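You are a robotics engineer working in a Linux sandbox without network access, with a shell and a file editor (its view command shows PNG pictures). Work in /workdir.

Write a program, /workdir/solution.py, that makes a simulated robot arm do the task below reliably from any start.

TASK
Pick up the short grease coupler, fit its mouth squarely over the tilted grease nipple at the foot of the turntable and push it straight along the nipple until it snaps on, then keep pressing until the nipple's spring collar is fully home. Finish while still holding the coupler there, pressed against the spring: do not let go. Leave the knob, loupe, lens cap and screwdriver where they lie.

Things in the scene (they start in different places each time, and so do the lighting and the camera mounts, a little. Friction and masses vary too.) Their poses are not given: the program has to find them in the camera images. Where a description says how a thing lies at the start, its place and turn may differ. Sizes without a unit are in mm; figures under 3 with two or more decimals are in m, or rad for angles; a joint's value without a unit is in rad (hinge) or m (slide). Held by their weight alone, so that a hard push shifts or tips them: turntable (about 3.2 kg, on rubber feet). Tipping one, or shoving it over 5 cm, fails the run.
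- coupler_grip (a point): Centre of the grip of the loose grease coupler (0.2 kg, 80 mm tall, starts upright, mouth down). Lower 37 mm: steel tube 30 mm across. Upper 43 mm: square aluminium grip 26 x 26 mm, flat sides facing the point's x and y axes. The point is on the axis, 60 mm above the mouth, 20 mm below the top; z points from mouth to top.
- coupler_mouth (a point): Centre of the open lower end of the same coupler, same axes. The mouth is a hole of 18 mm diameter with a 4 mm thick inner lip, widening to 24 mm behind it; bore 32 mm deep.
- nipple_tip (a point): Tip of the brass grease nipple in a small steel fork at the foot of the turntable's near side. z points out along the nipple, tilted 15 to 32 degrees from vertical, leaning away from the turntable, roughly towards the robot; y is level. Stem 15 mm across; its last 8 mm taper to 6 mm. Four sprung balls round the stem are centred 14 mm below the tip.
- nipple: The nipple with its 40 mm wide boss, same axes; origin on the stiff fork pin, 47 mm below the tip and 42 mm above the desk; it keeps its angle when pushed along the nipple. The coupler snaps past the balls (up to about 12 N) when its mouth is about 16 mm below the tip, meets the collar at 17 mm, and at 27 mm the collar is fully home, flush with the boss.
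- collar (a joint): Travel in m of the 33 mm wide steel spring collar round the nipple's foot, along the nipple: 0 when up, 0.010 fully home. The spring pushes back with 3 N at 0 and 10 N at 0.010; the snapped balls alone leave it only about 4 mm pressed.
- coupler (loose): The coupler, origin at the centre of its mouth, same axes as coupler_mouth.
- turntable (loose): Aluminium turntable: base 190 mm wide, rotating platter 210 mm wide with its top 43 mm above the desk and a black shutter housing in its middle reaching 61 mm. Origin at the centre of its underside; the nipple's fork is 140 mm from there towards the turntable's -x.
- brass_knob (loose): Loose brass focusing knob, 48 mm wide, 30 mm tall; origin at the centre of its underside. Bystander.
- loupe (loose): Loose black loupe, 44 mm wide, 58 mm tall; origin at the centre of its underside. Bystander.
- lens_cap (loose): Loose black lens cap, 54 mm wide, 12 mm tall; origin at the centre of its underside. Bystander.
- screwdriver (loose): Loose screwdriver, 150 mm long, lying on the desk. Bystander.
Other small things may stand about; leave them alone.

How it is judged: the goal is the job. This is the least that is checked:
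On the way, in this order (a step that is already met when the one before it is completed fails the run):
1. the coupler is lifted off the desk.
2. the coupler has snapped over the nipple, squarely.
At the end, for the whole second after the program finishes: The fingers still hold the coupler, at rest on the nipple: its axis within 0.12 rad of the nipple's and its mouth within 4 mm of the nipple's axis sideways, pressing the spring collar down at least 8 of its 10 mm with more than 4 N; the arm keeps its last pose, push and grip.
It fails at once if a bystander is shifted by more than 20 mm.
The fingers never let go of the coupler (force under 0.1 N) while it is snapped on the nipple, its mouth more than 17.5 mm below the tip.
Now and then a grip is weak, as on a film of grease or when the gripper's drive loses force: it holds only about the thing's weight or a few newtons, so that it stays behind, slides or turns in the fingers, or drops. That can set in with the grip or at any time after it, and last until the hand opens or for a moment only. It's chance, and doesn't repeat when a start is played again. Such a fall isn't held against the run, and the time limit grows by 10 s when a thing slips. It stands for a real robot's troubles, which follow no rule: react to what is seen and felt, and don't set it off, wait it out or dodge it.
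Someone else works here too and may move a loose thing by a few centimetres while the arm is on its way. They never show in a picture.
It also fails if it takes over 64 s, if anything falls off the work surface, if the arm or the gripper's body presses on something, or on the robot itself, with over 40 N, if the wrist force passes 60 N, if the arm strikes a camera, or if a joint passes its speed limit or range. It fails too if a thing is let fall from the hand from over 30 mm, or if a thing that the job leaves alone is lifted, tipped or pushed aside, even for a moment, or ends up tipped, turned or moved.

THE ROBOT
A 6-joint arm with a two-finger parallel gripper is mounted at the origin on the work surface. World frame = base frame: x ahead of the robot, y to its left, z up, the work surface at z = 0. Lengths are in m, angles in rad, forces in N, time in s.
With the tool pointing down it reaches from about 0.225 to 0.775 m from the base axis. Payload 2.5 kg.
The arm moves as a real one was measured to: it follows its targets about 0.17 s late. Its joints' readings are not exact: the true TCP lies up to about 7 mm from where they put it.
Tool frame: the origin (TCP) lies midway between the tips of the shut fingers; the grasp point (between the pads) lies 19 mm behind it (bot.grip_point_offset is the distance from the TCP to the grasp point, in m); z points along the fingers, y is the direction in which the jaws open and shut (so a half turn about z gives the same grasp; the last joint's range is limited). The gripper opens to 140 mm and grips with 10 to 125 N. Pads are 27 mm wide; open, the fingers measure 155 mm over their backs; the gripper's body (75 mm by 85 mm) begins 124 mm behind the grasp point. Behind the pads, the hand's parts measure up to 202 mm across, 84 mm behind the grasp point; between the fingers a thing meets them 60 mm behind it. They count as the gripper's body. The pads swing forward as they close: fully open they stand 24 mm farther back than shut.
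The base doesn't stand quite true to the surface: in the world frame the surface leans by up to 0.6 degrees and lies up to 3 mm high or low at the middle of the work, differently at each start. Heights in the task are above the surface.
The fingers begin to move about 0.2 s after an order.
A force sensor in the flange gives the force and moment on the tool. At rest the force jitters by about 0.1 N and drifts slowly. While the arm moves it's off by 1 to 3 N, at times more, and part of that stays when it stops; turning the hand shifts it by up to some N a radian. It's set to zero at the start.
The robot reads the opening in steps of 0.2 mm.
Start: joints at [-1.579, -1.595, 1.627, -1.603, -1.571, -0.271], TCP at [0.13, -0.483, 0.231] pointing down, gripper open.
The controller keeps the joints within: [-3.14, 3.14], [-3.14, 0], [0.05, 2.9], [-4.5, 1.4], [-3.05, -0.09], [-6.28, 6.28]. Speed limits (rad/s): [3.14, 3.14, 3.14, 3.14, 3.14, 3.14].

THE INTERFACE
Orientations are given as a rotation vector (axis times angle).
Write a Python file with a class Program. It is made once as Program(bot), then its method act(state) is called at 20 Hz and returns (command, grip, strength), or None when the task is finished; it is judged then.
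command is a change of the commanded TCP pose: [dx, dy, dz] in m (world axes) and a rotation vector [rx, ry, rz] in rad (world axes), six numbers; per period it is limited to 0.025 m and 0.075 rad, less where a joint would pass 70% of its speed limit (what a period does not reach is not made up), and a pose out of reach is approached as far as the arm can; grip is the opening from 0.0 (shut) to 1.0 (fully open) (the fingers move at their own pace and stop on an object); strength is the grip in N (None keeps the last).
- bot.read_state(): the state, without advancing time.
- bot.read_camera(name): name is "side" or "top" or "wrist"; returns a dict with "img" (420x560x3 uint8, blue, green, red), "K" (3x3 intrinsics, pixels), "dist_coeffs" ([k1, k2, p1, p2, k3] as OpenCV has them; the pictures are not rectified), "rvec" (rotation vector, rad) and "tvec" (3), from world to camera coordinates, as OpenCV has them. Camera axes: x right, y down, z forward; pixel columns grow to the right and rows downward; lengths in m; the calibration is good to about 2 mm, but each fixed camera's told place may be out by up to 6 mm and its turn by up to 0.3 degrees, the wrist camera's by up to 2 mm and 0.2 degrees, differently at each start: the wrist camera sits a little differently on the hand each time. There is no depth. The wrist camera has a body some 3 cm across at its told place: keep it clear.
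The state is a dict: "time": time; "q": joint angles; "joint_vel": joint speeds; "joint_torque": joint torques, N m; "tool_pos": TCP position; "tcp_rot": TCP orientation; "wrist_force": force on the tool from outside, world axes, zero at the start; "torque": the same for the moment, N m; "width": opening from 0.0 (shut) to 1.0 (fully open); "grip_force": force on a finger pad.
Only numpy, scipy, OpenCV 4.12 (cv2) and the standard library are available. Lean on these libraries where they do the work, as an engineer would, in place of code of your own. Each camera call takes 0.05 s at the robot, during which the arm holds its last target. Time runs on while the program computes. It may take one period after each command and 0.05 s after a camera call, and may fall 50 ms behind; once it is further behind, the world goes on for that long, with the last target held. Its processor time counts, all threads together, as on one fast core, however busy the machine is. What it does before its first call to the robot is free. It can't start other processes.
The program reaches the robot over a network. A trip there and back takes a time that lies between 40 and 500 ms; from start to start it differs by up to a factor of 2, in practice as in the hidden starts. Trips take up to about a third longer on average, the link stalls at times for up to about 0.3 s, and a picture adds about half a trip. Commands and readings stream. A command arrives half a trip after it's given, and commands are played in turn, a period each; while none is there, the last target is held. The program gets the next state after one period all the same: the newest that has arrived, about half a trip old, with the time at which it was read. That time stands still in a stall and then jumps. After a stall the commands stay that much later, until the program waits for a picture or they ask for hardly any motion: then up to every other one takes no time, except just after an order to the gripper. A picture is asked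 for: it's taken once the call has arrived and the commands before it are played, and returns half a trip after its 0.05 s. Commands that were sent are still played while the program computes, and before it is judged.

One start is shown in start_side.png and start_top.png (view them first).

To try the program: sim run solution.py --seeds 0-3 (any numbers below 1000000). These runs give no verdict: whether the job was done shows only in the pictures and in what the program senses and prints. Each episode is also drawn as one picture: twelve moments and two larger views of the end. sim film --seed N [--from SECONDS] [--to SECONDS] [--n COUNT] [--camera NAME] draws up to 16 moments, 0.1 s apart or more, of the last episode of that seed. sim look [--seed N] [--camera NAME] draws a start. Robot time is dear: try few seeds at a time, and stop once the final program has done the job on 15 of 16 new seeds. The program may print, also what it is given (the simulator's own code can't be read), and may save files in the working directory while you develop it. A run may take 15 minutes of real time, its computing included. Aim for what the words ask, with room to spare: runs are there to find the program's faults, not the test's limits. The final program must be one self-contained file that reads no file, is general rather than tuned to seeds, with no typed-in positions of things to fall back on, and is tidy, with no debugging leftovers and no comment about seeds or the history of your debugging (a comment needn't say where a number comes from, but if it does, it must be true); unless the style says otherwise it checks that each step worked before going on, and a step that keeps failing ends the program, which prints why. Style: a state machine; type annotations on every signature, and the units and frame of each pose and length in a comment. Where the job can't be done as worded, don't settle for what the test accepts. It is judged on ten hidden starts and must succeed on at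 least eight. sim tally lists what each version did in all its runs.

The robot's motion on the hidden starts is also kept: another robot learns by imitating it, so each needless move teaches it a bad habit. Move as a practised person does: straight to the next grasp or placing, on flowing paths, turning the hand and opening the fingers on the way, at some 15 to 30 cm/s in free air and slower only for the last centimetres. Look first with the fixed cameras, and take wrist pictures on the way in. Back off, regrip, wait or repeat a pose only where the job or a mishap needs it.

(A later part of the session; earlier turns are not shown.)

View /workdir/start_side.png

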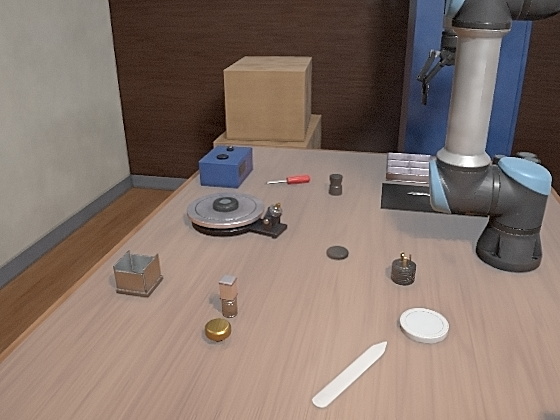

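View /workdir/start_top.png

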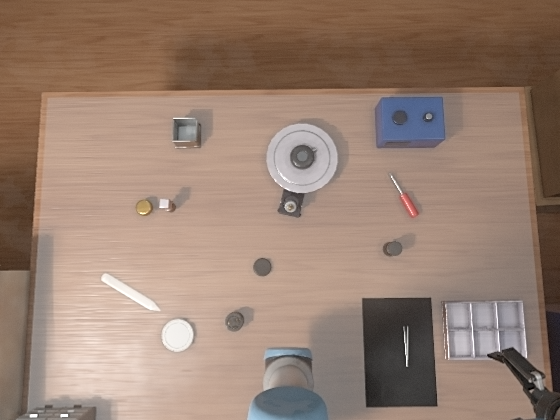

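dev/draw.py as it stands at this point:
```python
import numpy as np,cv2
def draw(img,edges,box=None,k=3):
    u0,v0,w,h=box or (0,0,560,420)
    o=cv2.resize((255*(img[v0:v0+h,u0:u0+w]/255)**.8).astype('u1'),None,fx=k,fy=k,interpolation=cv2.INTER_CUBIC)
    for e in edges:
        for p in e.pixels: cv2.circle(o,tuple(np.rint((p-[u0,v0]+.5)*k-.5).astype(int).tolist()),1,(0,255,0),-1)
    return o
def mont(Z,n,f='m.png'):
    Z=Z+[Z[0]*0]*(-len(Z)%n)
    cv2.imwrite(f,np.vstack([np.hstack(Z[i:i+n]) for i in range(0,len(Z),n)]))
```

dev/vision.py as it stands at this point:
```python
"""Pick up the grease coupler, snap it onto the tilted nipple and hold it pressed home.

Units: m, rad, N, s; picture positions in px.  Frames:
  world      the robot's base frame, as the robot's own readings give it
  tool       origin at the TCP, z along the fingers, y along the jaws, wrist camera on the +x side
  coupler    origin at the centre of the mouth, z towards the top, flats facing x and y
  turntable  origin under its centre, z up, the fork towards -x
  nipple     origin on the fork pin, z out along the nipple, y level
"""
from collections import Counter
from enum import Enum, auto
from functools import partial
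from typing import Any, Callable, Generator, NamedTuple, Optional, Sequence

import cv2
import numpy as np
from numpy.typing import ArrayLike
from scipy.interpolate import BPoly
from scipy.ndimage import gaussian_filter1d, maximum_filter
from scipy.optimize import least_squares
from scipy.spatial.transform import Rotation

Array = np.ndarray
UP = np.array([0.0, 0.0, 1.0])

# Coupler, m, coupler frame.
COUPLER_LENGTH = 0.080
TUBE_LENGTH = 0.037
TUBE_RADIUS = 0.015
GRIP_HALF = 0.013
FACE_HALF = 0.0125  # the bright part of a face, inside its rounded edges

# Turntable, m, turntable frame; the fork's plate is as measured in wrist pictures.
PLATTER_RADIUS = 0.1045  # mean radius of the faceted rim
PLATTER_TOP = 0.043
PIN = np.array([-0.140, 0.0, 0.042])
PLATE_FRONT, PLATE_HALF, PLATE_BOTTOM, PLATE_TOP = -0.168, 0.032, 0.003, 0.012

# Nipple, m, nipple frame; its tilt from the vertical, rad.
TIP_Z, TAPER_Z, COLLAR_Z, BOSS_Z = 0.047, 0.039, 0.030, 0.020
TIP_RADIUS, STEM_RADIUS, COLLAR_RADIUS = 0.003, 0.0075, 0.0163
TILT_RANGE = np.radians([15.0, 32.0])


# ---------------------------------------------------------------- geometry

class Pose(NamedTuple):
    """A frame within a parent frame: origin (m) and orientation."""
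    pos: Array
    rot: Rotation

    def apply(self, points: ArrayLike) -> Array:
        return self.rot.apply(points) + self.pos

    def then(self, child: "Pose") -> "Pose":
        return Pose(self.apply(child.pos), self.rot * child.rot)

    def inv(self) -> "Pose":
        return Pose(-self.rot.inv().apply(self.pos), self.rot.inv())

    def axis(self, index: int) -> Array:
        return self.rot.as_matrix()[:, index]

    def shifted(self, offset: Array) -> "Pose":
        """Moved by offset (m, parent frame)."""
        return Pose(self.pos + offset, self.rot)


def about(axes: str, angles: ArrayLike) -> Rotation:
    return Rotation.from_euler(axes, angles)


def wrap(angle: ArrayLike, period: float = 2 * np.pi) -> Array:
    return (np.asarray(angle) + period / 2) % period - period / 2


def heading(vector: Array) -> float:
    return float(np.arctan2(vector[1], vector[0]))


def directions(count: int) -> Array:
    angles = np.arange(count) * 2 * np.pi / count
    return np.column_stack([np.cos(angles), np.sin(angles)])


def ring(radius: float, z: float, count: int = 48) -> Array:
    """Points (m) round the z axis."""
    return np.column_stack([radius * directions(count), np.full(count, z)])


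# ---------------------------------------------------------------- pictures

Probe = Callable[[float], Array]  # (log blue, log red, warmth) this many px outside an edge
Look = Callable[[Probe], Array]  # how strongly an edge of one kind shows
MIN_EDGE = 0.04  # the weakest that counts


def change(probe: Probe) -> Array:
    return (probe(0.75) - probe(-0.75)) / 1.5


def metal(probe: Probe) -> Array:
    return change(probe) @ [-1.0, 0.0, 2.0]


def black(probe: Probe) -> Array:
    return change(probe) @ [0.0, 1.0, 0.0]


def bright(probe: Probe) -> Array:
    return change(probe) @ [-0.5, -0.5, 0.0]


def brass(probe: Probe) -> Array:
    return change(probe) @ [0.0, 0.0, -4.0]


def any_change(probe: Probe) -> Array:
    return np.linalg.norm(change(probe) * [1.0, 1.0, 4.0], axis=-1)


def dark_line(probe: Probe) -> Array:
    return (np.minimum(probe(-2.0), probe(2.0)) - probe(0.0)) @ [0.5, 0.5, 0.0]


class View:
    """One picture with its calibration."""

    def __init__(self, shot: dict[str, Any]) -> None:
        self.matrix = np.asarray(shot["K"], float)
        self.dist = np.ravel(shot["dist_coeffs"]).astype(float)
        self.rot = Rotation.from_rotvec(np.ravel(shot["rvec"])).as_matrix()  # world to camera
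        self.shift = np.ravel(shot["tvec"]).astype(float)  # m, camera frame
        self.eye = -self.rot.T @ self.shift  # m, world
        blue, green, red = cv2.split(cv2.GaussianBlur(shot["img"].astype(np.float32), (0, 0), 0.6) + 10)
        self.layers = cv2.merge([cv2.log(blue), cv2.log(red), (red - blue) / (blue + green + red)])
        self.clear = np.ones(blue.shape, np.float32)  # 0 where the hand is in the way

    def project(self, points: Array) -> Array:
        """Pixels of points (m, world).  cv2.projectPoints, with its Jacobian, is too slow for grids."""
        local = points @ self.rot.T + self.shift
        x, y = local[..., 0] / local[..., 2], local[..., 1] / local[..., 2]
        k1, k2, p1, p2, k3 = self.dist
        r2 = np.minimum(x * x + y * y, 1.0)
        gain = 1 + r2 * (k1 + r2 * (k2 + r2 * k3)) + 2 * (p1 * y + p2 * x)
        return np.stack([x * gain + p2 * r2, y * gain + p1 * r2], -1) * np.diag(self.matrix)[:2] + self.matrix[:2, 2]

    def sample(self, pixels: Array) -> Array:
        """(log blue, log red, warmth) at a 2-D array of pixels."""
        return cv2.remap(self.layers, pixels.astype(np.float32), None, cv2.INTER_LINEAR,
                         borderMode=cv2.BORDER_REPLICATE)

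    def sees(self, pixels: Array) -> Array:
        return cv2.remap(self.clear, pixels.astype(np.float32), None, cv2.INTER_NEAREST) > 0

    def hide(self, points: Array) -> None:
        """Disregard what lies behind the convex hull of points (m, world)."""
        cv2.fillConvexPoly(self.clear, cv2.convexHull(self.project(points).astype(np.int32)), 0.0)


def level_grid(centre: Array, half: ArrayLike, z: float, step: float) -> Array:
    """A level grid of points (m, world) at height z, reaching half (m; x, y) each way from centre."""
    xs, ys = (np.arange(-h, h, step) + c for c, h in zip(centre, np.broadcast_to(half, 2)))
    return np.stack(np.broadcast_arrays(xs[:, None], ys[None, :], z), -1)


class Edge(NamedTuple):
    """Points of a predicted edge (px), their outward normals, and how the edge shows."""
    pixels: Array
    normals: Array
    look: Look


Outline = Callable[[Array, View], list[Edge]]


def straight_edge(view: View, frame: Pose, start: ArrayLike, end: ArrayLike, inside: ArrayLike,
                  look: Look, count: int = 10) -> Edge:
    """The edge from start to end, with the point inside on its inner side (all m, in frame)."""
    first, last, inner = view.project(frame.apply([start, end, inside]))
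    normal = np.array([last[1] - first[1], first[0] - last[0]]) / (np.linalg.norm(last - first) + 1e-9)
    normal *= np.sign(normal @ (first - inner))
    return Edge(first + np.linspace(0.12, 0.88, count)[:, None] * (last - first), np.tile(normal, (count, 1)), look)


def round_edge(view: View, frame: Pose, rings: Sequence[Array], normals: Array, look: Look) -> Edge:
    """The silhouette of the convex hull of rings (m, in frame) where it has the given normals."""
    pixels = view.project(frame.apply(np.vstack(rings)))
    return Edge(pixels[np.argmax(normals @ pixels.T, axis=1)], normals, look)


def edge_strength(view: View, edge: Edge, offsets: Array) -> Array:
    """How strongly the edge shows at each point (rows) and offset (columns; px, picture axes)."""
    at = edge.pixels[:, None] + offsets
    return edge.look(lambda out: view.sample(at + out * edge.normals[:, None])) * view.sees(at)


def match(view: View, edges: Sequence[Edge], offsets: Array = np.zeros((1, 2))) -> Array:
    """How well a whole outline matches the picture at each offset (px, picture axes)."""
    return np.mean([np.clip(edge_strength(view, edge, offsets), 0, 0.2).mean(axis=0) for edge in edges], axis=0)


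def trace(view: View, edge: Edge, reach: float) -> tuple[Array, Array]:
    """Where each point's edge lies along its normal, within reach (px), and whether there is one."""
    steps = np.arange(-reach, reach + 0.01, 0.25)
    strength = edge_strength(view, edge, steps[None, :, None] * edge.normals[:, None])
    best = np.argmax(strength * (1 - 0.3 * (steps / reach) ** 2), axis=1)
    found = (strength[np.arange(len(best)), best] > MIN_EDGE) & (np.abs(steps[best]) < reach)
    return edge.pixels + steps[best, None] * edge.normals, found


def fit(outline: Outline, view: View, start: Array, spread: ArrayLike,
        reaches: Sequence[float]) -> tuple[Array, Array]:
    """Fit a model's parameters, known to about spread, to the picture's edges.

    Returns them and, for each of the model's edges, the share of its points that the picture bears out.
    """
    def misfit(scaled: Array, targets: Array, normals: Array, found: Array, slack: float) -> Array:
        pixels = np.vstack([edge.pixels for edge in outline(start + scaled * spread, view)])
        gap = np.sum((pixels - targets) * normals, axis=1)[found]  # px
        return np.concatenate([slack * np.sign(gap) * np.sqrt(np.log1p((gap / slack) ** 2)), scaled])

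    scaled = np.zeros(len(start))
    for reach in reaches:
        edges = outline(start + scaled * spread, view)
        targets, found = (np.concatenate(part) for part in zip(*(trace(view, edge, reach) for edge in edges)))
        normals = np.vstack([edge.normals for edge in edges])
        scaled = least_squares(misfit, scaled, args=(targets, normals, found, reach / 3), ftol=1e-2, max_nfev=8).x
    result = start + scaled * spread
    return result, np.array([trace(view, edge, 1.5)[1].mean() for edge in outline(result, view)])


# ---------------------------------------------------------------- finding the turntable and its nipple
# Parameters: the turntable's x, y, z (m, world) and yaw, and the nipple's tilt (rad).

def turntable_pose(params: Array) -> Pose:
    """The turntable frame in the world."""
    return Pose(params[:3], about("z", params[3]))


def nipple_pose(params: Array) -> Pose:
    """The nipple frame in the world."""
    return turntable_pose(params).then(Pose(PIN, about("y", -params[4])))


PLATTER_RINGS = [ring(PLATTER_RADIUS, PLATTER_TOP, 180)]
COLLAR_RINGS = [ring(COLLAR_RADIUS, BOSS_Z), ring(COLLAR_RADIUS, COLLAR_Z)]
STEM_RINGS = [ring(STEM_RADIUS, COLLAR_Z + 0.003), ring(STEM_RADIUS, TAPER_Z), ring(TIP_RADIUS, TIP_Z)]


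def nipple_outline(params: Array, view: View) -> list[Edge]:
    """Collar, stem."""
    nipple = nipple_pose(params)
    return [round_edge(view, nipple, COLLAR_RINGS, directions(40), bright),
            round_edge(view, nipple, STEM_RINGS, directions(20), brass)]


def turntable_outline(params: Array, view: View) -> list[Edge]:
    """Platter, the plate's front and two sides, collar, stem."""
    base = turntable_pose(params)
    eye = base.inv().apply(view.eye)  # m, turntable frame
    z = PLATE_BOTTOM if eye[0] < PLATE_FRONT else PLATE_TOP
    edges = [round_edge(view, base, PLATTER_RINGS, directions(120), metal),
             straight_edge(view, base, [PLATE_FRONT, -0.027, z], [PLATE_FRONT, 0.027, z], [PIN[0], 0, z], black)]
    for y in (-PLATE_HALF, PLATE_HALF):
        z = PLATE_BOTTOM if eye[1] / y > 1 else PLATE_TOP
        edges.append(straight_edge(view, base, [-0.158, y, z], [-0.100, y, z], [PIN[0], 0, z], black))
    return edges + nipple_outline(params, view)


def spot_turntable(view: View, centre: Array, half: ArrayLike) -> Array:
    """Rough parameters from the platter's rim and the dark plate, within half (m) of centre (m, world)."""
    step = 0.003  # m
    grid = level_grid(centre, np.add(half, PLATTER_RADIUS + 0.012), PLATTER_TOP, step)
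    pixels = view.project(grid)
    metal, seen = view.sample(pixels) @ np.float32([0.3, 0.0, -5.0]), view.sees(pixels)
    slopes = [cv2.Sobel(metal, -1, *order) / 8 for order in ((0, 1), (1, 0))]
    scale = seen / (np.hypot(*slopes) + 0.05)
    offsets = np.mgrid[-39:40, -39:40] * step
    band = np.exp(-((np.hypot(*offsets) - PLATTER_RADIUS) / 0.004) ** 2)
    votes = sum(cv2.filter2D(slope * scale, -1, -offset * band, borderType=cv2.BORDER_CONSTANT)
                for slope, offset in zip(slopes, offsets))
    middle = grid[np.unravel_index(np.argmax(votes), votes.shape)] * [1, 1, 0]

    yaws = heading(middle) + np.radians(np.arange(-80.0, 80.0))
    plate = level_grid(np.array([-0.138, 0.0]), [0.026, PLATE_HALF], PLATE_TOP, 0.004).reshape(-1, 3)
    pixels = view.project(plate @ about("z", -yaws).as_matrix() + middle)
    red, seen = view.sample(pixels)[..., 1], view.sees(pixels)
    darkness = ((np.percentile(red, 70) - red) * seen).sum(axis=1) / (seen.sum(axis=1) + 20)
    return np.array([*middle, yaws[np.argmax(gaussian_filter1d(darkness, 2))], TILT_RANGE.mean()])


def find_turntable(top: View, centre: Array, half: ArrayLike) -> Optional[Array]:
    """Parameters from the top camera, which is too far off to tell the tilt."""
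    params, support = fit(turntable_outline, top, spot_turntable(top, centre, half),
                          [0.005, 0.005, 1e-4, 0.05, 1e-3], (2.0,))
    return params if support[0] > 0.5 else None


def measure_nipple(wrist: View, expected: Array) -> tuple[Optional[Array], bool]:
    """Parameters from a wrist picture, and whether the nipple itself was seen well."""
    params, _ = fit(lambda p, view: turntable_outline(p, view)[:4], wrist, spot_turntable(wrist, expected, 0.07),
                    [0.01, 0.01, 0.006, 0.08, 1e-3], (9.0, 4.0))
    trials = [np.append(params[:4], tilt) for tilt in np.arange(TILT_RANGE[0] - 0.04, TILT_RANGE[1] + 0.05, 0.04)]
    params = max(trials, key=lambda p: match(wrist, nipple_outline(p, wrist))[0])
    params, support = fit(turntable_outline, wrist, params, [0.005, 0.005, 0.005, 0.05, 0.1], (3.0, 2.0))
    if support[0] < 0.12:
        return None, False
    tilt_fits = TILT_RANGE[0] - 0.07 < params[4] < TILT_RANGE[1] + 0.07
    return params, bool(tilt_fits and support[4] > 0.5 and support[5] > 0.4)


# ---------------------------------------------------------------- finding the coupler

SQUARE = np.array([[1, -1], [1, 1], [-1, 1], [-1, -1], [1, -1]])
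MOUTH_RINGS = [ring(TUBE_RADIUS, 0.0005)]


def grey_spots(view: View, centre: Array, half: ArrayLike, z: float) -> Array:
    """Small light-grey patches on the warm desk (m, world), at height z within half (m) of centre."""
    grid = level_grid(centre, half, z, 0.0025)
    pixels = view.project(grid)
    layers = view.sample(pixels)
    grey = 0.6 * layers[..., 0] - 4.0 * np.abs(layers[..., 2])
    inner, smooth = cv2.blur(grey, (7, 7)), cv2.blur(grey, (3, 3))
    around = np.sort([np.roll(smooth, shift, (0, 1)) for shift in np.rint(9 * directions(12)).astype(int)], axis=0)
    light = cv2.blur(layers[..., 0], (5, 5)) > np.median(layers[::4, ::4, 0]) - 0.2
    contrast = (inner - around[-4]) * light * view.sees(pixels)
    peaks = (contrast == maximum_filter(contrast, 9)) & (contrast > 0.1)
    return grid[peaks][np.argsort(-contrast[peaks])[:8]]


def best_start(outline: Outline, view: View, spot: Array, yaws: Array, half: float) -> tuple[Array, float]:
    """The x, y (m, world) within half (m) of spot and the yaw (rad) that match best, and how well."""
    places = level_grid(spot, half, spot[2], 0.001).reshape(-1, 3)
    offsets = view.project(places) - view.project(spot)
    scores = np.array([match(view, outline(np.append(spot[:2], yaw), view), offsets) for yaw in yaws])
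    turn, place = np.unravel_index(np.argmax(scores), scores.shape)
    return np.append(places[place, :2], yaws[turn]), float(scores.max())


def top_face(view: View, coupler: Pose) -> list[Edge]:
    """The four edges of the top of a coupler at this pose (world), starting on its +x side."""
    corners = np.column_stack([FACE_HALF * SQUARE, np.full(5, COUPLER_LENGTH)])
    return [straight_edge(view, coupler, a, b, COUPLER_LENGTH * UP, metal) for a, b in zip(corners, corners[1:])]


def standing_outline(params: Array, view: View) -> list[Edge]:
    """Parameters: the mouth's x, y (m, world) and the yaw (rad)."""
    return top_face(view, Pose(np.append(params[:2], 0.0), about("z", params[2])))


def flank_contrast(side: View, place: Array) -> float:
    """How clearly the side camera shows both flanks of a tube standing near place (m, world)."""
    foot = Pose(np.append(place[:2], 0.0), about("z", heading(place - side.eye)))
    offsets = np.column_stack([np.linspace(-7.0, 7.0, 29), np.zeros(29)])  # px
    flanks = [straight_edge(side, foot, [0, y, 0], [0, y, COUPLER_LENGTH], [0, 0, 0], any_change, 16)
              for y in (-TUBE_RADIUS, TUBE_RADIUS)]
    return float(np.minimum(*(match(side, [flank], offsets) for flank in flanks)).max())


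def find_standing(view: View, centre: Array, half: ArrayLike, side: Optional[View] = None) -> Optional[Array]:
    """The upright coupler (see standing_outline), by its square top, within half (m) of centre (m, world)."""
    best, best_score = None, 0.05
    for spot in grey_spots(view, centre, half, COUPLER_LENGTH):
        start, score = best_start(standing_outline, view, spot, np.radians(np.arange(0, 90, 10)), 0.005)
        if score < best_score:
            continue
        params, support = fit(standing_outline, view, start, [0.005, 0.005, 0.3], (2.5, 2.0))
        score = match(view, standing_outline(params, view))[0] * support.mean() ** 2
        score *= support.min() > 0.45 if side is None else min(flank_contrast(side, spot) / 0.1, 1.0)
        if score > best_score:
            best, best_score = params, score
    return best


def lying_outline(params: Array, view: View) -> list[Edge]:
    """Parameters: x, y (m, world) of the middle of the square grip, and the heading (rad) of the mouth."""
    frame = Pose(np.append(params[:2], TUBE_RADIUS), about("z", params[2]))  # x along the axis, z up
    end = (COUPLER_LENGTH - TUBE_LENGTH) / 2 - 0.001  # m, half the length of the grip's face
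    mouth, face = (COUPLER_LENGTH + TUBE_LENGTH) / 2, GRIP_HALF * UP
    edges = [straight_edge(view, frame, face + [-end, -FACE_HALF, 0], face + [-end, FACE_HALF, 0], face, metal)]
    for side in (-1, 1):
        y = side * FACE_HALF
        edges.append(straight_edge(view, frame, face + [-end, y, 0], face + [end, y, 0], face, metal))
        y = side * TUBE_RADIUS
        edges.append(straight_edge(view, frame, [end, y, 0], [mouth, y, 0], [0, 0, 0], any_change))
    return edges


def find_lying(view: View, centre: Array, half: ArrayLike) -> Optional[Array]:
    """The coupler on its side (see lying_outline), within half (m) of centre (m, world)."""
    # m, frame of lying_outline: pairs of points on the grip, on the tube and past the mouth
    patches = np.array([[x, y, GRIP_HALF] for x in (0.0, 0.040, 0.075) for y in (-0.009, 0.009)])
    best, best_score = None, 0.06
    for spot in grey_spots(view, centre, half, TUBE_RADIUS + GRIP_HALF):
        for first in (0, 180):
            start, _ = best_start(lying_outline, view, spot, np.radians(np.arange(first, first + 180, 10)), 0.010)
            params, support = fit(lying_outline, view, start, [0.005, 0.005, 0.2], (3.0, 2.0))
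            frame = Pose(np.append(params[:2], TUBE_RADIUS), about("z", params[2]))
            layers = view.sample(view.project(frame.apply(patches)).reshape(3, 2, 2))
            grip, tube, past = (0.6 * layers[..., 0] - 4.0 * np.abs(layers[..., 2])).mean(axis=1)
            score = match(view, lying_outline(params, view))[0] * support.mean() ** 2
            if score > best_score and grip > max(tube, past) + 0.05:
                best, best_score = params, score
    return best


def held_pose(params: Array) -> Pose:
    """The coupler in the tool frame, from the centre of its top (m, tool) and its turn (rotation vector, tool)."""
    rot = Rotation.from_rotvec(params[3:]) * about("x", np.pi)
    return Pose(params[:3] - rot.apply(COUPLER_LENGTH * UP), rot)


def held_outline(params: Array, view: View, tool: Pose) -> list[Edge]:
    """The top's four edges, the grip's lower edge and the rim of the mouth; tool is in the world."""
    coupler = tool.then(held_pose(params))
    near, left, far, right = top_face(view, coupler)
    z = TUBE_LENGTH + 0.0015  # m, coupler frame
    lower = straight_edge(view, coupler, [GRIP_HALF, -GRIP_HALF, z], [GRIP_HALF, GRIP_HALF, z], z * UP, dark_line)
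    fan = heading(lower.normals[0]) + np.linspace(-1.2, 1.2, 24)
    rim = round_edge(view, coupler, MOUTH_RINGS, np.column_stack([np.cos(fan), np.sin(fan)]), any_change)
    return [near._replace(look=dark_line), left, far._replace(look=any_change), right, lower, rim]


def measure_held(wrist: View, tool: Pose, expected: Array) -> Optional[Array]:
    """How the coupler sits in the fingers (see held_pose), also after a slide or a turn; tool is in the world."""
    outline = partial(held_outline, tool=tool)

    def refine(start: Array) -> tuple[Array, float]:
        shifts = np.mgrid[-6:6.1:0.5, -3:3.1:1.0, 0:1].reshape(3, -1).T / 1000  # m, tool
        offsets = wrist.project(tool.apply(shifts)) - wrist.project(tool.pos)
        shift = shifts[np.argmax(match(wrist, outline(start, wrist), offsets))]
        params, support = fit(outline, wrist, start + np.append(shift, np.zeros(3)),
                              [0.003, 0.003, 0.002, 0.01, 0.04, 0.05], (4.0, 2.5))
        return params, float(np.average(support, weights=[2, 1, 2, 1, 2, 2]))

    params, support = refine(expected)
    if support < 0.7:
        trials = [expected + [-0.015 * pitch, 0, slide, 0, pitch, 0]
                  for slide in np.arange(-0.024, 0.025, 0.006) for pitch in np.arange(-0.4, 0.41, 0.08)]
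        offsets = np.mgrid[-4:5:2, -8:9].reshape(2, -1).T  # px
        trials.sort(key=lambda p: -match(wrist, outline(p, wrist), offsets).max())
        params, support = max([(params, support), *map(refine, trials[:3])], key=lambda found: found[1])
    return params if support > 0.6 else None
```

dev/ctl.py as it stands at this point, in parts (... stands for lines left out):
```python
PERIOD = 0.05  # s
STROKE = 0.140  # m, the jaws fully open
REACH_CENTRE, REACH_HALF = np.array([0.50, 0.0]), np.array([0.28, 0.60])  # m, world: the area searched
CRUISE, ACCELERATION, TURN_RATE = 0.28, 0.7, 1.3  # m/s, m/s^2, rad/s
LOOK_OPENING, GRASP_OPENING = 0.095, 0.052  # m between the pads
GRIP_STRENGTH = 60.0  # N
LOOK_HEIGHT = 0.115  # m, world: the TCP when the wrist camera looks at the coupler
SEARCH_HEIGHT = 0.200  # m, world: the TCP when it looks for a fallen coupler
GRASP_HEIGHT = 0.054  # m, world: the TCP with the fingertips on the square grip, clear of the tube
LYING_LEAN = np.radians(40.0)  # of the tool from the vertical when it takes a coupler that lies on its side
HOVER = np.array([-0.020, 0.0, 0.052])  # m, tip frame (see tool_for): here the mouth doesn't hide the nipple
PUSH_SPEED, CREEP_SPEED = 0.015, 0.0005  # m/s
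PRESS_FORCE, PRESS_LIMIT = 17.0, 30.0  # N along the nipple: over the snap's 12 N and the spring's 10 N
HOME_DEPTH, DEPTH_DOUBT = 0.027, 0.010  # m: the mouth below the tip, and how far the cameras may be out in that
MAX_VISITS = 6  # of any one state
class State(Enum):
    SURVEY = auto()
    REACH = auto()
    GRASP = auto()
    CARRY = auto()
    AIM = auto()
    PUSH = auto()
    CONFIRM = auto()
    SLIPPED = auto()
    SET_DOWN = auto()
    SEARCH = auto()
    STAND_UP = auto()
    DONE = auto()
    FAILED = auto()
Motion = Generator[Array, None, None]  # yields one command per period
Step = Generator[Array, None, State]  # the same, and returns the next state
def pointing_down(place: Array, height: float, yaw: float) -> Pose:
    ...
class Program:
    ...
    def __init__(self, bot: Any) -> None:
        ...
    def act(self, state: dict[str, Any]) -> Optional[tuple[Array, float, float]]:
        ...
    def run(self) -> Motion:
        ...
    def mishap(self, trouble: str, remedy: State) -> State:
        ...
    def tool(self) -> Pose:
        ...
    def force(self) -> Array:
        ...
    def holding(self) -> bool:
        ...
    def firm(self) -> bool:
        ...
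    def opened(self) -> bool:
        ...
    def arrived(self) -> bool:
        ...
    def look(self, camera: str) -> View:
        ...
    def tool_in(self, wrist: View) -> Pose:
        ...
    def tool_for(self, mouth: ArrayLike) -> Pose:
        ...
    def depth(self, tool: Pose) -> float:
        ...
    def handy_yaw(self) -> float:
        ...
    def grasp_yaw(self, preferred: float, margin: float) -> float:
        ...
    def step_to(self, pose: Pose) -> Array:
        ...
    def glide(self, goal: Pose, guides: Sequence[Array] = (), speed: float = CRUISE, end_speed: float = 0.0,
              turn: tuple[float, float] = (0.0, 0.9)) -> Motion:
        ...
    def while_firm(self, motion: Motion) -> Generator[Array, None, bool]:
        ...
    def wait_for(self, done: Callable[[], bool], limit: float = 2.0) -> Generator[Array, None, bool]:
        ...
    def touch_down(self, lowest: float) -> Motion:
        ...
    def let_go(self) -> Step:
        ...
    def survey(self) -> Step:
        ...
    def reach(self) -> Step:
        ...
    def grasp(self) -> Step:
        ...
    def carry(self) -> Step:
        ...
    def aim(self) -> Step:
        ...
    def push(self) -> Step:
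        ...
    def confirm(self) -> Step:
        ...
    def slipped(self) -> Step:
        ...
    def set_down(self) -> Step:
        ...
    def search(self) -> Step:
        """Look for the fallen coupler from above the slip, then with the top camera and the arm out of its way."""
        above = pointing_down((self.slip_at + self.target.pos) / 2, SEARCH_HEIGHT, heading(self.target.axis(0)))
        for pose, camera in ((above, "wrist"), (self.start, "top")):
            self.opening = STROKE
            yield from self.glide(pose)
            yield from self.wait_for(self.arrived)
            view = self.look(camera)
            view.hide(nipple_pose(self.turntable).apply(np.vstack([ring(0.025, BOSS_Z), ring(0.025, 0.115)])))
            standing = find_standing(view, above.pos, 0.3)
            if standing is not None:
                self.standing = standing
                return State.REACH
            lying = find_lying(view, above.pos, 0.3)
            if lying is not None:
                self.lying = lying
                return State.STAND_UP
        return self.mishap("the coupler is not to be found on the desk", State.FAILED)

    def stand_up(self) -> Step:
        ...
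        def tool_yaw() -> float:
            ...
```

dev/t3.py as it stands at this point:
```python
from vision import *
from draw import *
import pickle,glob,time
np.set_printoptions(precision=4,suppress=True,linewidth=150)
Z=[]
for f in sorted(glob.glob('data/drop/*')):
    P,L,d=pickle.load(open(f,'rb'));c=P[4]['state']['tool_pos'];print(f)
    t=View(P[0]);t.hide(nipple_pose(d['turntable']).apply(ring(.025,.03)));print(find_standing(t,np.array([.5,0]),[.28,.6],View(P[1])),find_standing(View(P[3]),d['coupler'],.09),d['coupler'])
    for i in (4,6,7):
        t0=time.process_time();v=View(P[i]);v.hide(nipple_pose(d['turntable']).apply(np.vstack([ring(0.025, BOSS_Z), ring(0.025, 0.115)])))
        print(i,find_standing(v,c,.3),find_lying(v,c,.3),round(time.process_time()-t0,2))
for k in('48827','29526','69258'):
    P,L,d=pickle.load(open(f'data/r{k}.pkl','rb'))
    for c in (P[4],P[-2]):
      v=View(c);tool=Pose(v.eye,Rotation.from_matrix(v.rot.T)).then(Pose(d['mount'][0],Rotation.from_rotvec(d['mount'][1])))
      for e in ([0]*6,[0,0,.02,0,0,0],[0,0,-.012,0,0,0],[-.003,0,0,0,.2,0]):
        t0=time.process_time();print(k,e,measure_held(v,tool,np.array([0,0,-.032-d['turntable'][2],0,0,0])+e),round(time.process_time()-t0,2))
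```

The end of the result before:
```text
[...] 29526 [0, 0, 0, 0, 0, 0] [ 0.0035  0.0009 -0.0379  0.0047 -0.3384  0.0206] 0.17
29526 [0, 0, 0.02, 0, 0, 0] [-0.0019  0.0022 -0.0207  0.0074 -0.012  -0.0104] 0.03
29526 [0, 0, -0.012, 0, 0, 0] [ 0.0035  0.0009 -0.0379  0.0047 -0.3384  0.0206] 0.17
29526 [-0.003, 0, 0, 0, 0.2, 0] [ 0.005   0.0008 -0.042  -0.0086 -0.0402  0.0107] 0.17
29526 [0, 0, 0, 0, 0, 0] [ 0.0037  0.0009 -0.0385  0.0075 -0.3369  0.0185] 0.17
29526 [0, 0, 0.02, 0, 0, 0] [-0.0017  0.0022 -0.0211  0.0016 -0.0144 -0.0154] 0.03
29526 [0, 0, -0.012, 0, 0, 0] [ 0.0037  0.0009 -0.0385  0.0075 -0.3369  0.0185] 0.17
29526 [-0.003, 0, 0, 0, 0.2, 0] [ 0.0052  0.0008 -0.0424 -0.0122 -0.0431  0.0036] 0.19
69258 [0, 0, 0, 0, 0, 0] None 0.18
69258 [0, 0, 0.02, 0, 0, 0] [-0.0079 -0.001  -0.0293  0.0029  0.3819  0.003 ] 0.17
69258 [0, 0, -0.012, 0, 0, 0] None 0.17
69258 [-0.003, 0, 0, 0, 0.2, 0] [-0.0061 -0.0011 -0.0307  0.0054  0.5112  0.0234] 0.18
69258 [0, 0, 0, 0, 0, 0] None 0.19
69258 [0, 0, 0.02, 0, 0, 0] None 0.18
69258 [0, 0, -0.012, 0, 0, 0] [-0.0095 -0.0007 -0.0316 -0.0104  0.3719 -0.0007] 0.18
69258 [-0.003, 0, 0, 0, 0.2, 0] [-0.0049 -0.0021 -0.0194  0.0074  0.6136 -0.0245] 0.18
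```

```bash
cd /workdir; cat > dev/t4.py <<'E'
from vision import *
from draw import *
import pickle
np.set_printoptions(precision=4,suppress=True,linewidth=190)
Z=[]
for k,h in(('48827',[.0055,.001,-.044,0,-.04,.01]),('29526',[.005,.0008,-.042,-.008,-.04,.01])):
    P,L,d=pickle.load(open(f'data/r{k}.pkl','rb'));c=P[4]
    v=View(c);tool=Pose(v.eye,Rotation.from_matrix(v.rot.T)).then(Pose(d['mount'][0],Rotation.from_rotvec(d['mount'][1])))
    E=held_outline(np.array(h),v,tool);print([trace(v,e,1.5)[1].mean() for e in E],[e.pixels[len(e.pixels)//2].round(1) for e in E])
    print([(r,int(c['img'][r,270:292].mean())) for r in [*range(200,256),*range(296,310)]])
    print([(u,int(c['img'][265:280,u].mean())) for u in [*range(246,262),*range(304,318)]])
    Z+=[draw(c['img'],E,(232,190,100,125),8)]
mont(Z,2)
E
python3 dev/t4.py
```

View /workdir/m.png

```text
[np.float64(1.0), np.float64(1.0), np.float64(1.0), np.float64(1.0), np.float64(0.5), np.float64(1.0)] [array([277.6, 245.8]), array([250.4, 276. ]), array([282. , 301.9]), array([309.4, 271.8]), array([277.7, 222.2]), array([279.7, 204.3])]
[(200, 169), (201, 166), (202, 162), (203, 172), (204, 175), (205, 146), (206, 110), (207, 95), (208, 91), (209, 92), (210, 93), (211, 94), (212, 94), (213, 94), (214, 94), (215, 95), (216, 96), (217, 95), (218, 91), (219, 80), (220, 68), (221, 63), (222, 63), (223, 66), (224, 77), (225, 93), (226, 100), (227, 101), (228, 101), (229, 100), (230, 99), (231, 100), (232, 100), (233, 101), (234, 101), (235, 102), (236, 103), (237, 104), (238, 105), (239, 105), (240, 106), (241, 106), (242, 107), (243, 105), (244, 93), (245, 71), (246, 69), (247, 92), (248, 104), (249, 106), (250, 105), (251, 127), (252, 167), (253, 210), (254, 241), (255, 249), (296, 254), (297, 254), (298, 254), (299, 252), (300, 253), (301, 251), (302, 217), (303, 164), (304, 142), (305, 141), (306, 142), (307, 142), (308, 143), (309, 143)]
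[(246, 42), (247, 44), (248, 47), (249, 57), (250, 79), (251, 105), (252, 131), (253, 141), (254, 138), (255, 137), (256, 162), (257, 196), (258, 215), (259, 219), (260, 219), (261, 218), (304, 142), (305, 141), (306, 138), (307, 138), (308, 134), (309, 122), (310, 100), (311, 86), (312, 90), (313, 95), (314, 91), (315, 79), (316, 64), (317, 53)]
[np.float64(1.0), np.float64(0.7), np.float64(1.0), np.float64(1.0), np.float64(0.8), np.float64(0.9166666666666666)] [array([277.2, 245.5]), array([250.2, 275.2]), array([281.5, 301. ]), array([308.6, 271.2]), array([278. , 222.2]), array([280.4, 204.4])]
[(200, 139), (201, 141), (202, 140), (203, 138), (204, 125), (205, 103), (206, 88), (207, 84), (208, 85), (209, 85), (210, 85), (211, 86), (212, 85), (213, 85), (214, 84), (215, 84), (216, 86), (217, 87), (218, 86), (219, 82), (220, 71), (221, 61), (222, 56), (223, 56), (224, 64), (225, 76), (226, 81), (227, 80), (228, 79), (229, 79), (230, 79), (231, 79), (232, 79), (233, 80), (234, 81), (235, 81), (236, 81), (237, 80), (238, 81), (239, 80), (240, 80), (241, 81), (242, 81), (243, 79), (244, 67), (245, 48), (246, 50), (247, 76), (248, 99), (249, 114), (250, 123), (251, 140), (252, 158), (253, 173), (254, 179), (255, 180), (296, 205), (297, 207), (298, 231), (299, 255), (300, 255), (301, 250), (302, 168), (303, 134), (304, 136), (305, 139), (306, 140), (307, 140), (308, 140), (309, 140)]
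[(246, 45), (247, 46), (248, 47), (249, 50), (250, 62), (251, 86), (252, 111), (253, 123), (254, 120), (255, 110), (256, 113), (257, 133), (258, 150), (259, 159), (260, 161), (261, 162), (304, 162), (305, 160), (306, 157), (307, 147), (308, 123), (309, 101), (310, 105), (311, 114), (312, 111), (313, 96), (314, 77), (315, 61), (316, 54), (317, 51)]
```

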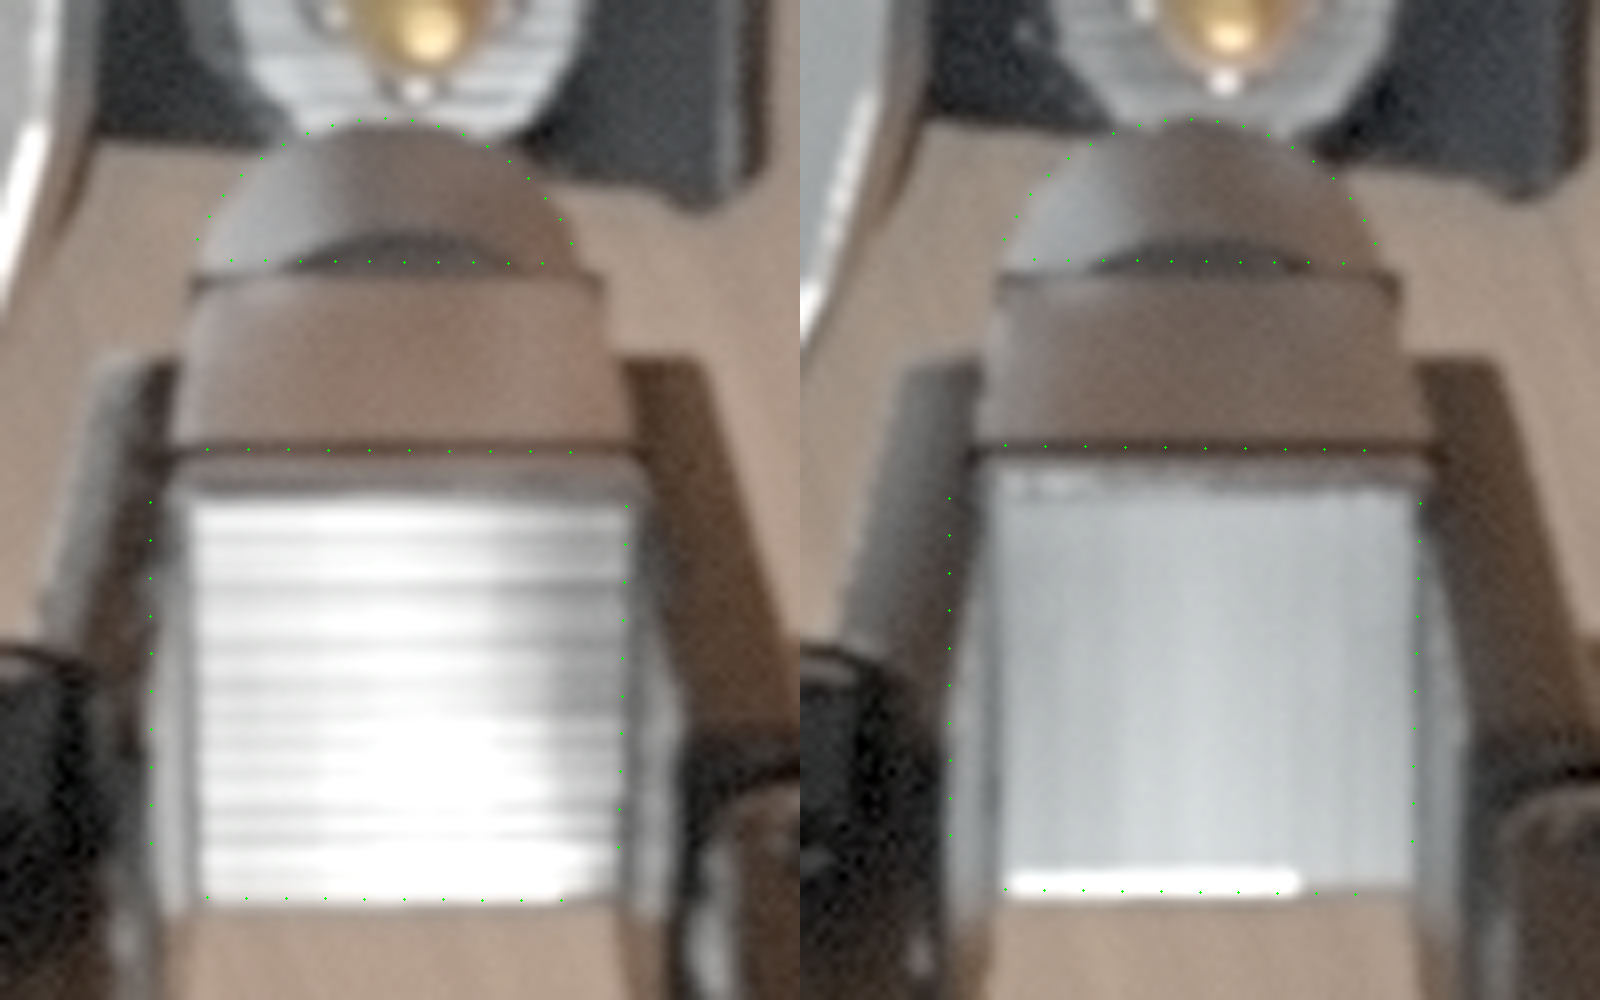

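```bash
cd /workdir; python3 - <<'E'
s=open('dev/vision.py').read()
i=s.index("def held_outline")
s=s[:i]+'''def held_outline(params: Array, view: View, tool: Pose) -> list[Edge]:
    """The top's far edge, the four edges of the flat facing the camera, the tube's shoulder and the mouth.

    tool is in the world.  The top's other edges are of no use: the pads mirror them.
    """
    coupler = tool.then(held_pose(params))
    edge = partial(straight_edge, view, coupler, inside=[GRIP_HALF, 0, 0.06])
    h, low, high, top = GRIP_HALF, TUBE_LENGTH + 0.0025, COUPLER_LENGTH - 0.0025, COUPLER_LENGTH - 0.0015  # m
    edges = [edge([-h, -h, top], [-h, h, top], look=any_change),
             edge([h, -h, high], [h, h, high], look=dark_line),
             edge([h, -h, low], [h, h, low], look=bright),
             edge([h, -h, low], [h, -h, high], look=any_change),
             edge([h, h, low], [h, h, high], look=any_change)]
    for z, span, count, look in ((TUBE_LENGTH, 0.4, 8, any_change), (0.001, 1.2, 24, any_change)):
        fan = heading(edges[2].normals[0]) + np.linspace(-span, span, count)
        edges.append(round_edge(view, coupler, [TUBE_RING + z * UP], np.column_stack([np.cos(fan), np.sin(fan)]), look))
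    return edges


def measure_held(wrist: View, tool: Pose, expected: Array) -> Optional[Array]:
    """How the coupler sits in the fingers (see held_pose), also after a slide or a turn; tool is in the world."""
    outline = partial(held_outline, tool=tool)

    def refine(start: Array) -> tuple[Array, float]:
        shifts = np.mgrid[-6:6.1:0.5, -3:3.1:1.0, 0:1].reshape(3, -1).T / 1000  # m, tool
        offsets = wrist.project(tool.apply(shifts)) - wrist.project(tool.pos)
        shift = shifts[np.argmax(match(wrist, outline(start, wrist), offsets))]
        params, support = fit(outline, wrist, start + np.append(shift, np.zeros(3)),
                              [0.003, 0.003, 0.003, 0.01, 0.04, 0.05], (4.0, 2.5))
        if DEBUG: print('   ',params,support.round(1))
        return params, float(np.exp(np.log(np.maximum(support, 0.1)).mean()))

    params, support = refine(expected)
    if support < 0.75:
        trials = [expected + [-0.015 * pitch, 0, slide, 0, pitch, 0]
                  for slide in np.arange(-0.024, 0.025, 0.006) for pitch in np.arange(-0.4, 0.41, 0.05)]
        offsets = np.mgrid[-4:5:2, -12:13].reshape(2, -1).T  # px
        trials.sort(key=lambda p: -match(wrist, outline(p, wrist), offsets).max())
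        params, support = max([(params, support + 0.1), *map(refine, trials[:3])], key=lambda found: found[1])
    return params if support > 0.65 else None
DEBUG=False
'''
s=s.replace("MOUTH_RINGS = [ring(TUBE_RADIUS, 0.0005)]","TUBE_RING = ring(0.98 * TUBE_RADIUS, 0.0)")
s=s.replace("for z, span, count, look in ((TUBE_LENGTH, 0.4, 8, any_change), (0.001, 1.2, 24, any_change)):","for z, span, count in ((TUBE_LENGTH, 0.4, 8), (0.001, 1.2, 24)):")
s=s.replace("""        edges.append(round_edge(view, coupler, [TUBE_RING + z * UP], np.column_stack([np.cos(fan), np.sin(fan)]), look))""","""        normals = np.column_stack([np.cos(fan), np.sin(fan)])
        edges.append(round_edge(view, coupler, [TUBE_RING + z * UP], normals, any_change))""")
open('dev/vision.py','w').write(s)
s=open('dev/ctl.py').read()
s=s.replace("""            standing = find_standing(view, above.pos, 0.3)""","""            view.hide(turntable_pose(self.turntable).apply(ring(0.06, PLATTER_TOP)))
            standing = find_standing(view, above.pos, 0.3)""")
open('dev/ctl.py','w').write(s)
s=open('dev/t3.py').read()
s=s.replace("for f in sorted(glob.glob('data/drop/*')):","for f in []:").replace("t0=time.process_time();print(k,e","import vision;vision.DEBUG=not any(e);t0=time.process_time();print(k,e")
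open('dev/t3.py','w').write(s)
E
OMP_NUM_THREADS=1 python3 dev/t3.py
```

```text
    [ 0.0033  0.002  -0.0407  0.0052 -0.0135 -0.0054] [1.  1.  0.9 1.  1.  1.  1. ]
48827 [0, 0, 0, 0, 0, 0] [ 0.0033  0.002  -0.0407  0.0052 -0.0135 -0.0054] 0.04
48827 [0, 0, 0.02, 0, 0, 0] [ 0.0018  0.002  -0.0367  0.0044 -0.0093  0.0005] 0.03
48827 [0, 0, -0.012, 0, 0, 0] [ 0.0034  0.002  -0.041   0.0065 -0.0174 -0.0048] 0.31
48827 [-0.003, 0, 0, 0, 0.2, 0] [ 0.0034  0.002  -0.041   0.0065 -0.0174 -0.0048] 0.29
    [ 0.0037  0.002  -0.042  -0.0062  0.0123 -0.0159] [1.  1.  0.5 1.  1.  0.4 0.9]
48827 [0, 0, 0, 0, 0, 0] [ 0.0037  0.002  -0.042  -0.0062  0.0123 -0.0159] 0.03
48827 [0, 0, 0.02, 0, 0, 0] [ 0.0018  0.0019 -0.0369  0.0015 -0.0048  0.0031] 0.03
48827 [0, 0, -0.012, 0, 0, 0] [ 0.0031  0.002  -0.0402  0.0058 -0.0172 -0.0011] 0.3
48827 [-0.003, 0, 0, 0, 0.2, 0] [ 0.0031  0.002  -0.0402  0.0058 -0.0172 -0.0011] 0.3
    [ 0.0022  0.002  -0.0371  0.0038 -0.013  -0.0021] [1.  1.  0.8 1.  1.  1.  0.9]
29526 [0, 0, 0, 0, 0, 0] [ 0.0022  0.002  -0.0371  0.0038 -0.013  -0.0021] 0.03
29526 [0, 0, 0.02, 0, 0, 0] [-0.0012  0.002  -0.0267  0.0029  0.0006  0.0117] 0.03
29526 [0, 0, -0.012, 0, 0, 0] [ 0.0032  0.0018 -0.04    0.0014 -0.0192  0.0065] 0.03
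29526 [-0.003, 0, 0, 0, 0.2, 0] [ 0.0011  0.002  -0.0344  0.0039 -0.007  -0.0105] 0.29
    [ 0.0025  0.002  -0.0379  0.0016 -0.0158 -0.0084] [1.  1.  0.7 1.  1.  1.  1. ]
29526 [0, 0, 0, 0, 0, 0] [ 0.0025  0.002  -0.0379  0.0016 -0.0158 -0.0084] 0.03
29526 [0, 0, 0.02, 0, 0, 0] [-0.0008  0.0018 -0.0275 -0.003  -0.0031  0.004 ] 0.03
29526 [0, 0, -0.012, 0, 0, 0] [ 0.0024  0.002  -0.0377  0.0022 -0.0161 -0.0146] 0.32
29526 [-0.003, 0, 0, 0, 0.2, 0] [ 0.0061  0.0032 -0.0472  0.009   0.1489  0.0139] 0.03
    [-0.0063  0.002  -0.0366  0.      0.0005 -0.0054] [0.9 0.3 0.2 0.5 0.5 1.  0. ]
    [-0.0001 -0.0009 -0.0635  0.006  -0.3481 -0.0347] [0.9 0.2 0.3 1.  1.  0.9 0.9]
    [-0.0018 -0.0004 -0.0618  0.0073 -0.2973  0.0091] [0.9 0.7 0.1 1.  1.  0.9 0.8]
    [ 0.0037  0.0013 -0.014  -0.0055 -0.3718 -0.0137] [1.  0.  0.8 0.  0.1 0.9 0.8]
69258 [0, 0, 0, 0, 0, 0] None 0.3
69258 [0, 0, 0.02, 0, 0, 0] None 0.33
69258 [0, 0, -0.012, 0, 0, 0] [ 0.0048 -0.0015 -0.0744  0.0078 -0.4022  0.0078] 0.31
69258 [-0.003, 0, 0, 0, 0.2, 0] None 0.32
    [-0.0054  0.0009 -0.0384 -0.0027 -0.0136  0.0173] [0.8 0.2 0.1 0.3 0.5 1.  0.1]
    [-0.0012 -0.0003 -0.0611 -0.0167 -0.3426  0.0231] [0.7 0.3 0.2 1.  1.  0.8 0.9]
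    [-0.0003  0.0028 -0.0646 -0.0051 -0.3095 -0.0222] [0.9 0.4 0.1 0.  0.8 0.8 0.9]
    [ 0.0037  0.0019 -0.015  -0.0011 -0.3659  0.024 ] [1.  0.  0.7 0.  0.  1.  1. ]
69258 [0, 0, 0, 0, 0, 0] None 0.31
69258 [0, 0, 0.02, 0, 0, 0] None 0.31
69258 [0, 0, -0.012, 0, 0, 0] [ 0.0014 -0.002  -0.0746  0.0019 -0.4019  0.0123] 0.32
69258 [-0.003, 0, 0, 0, 0.2, 0] None 0.31
```

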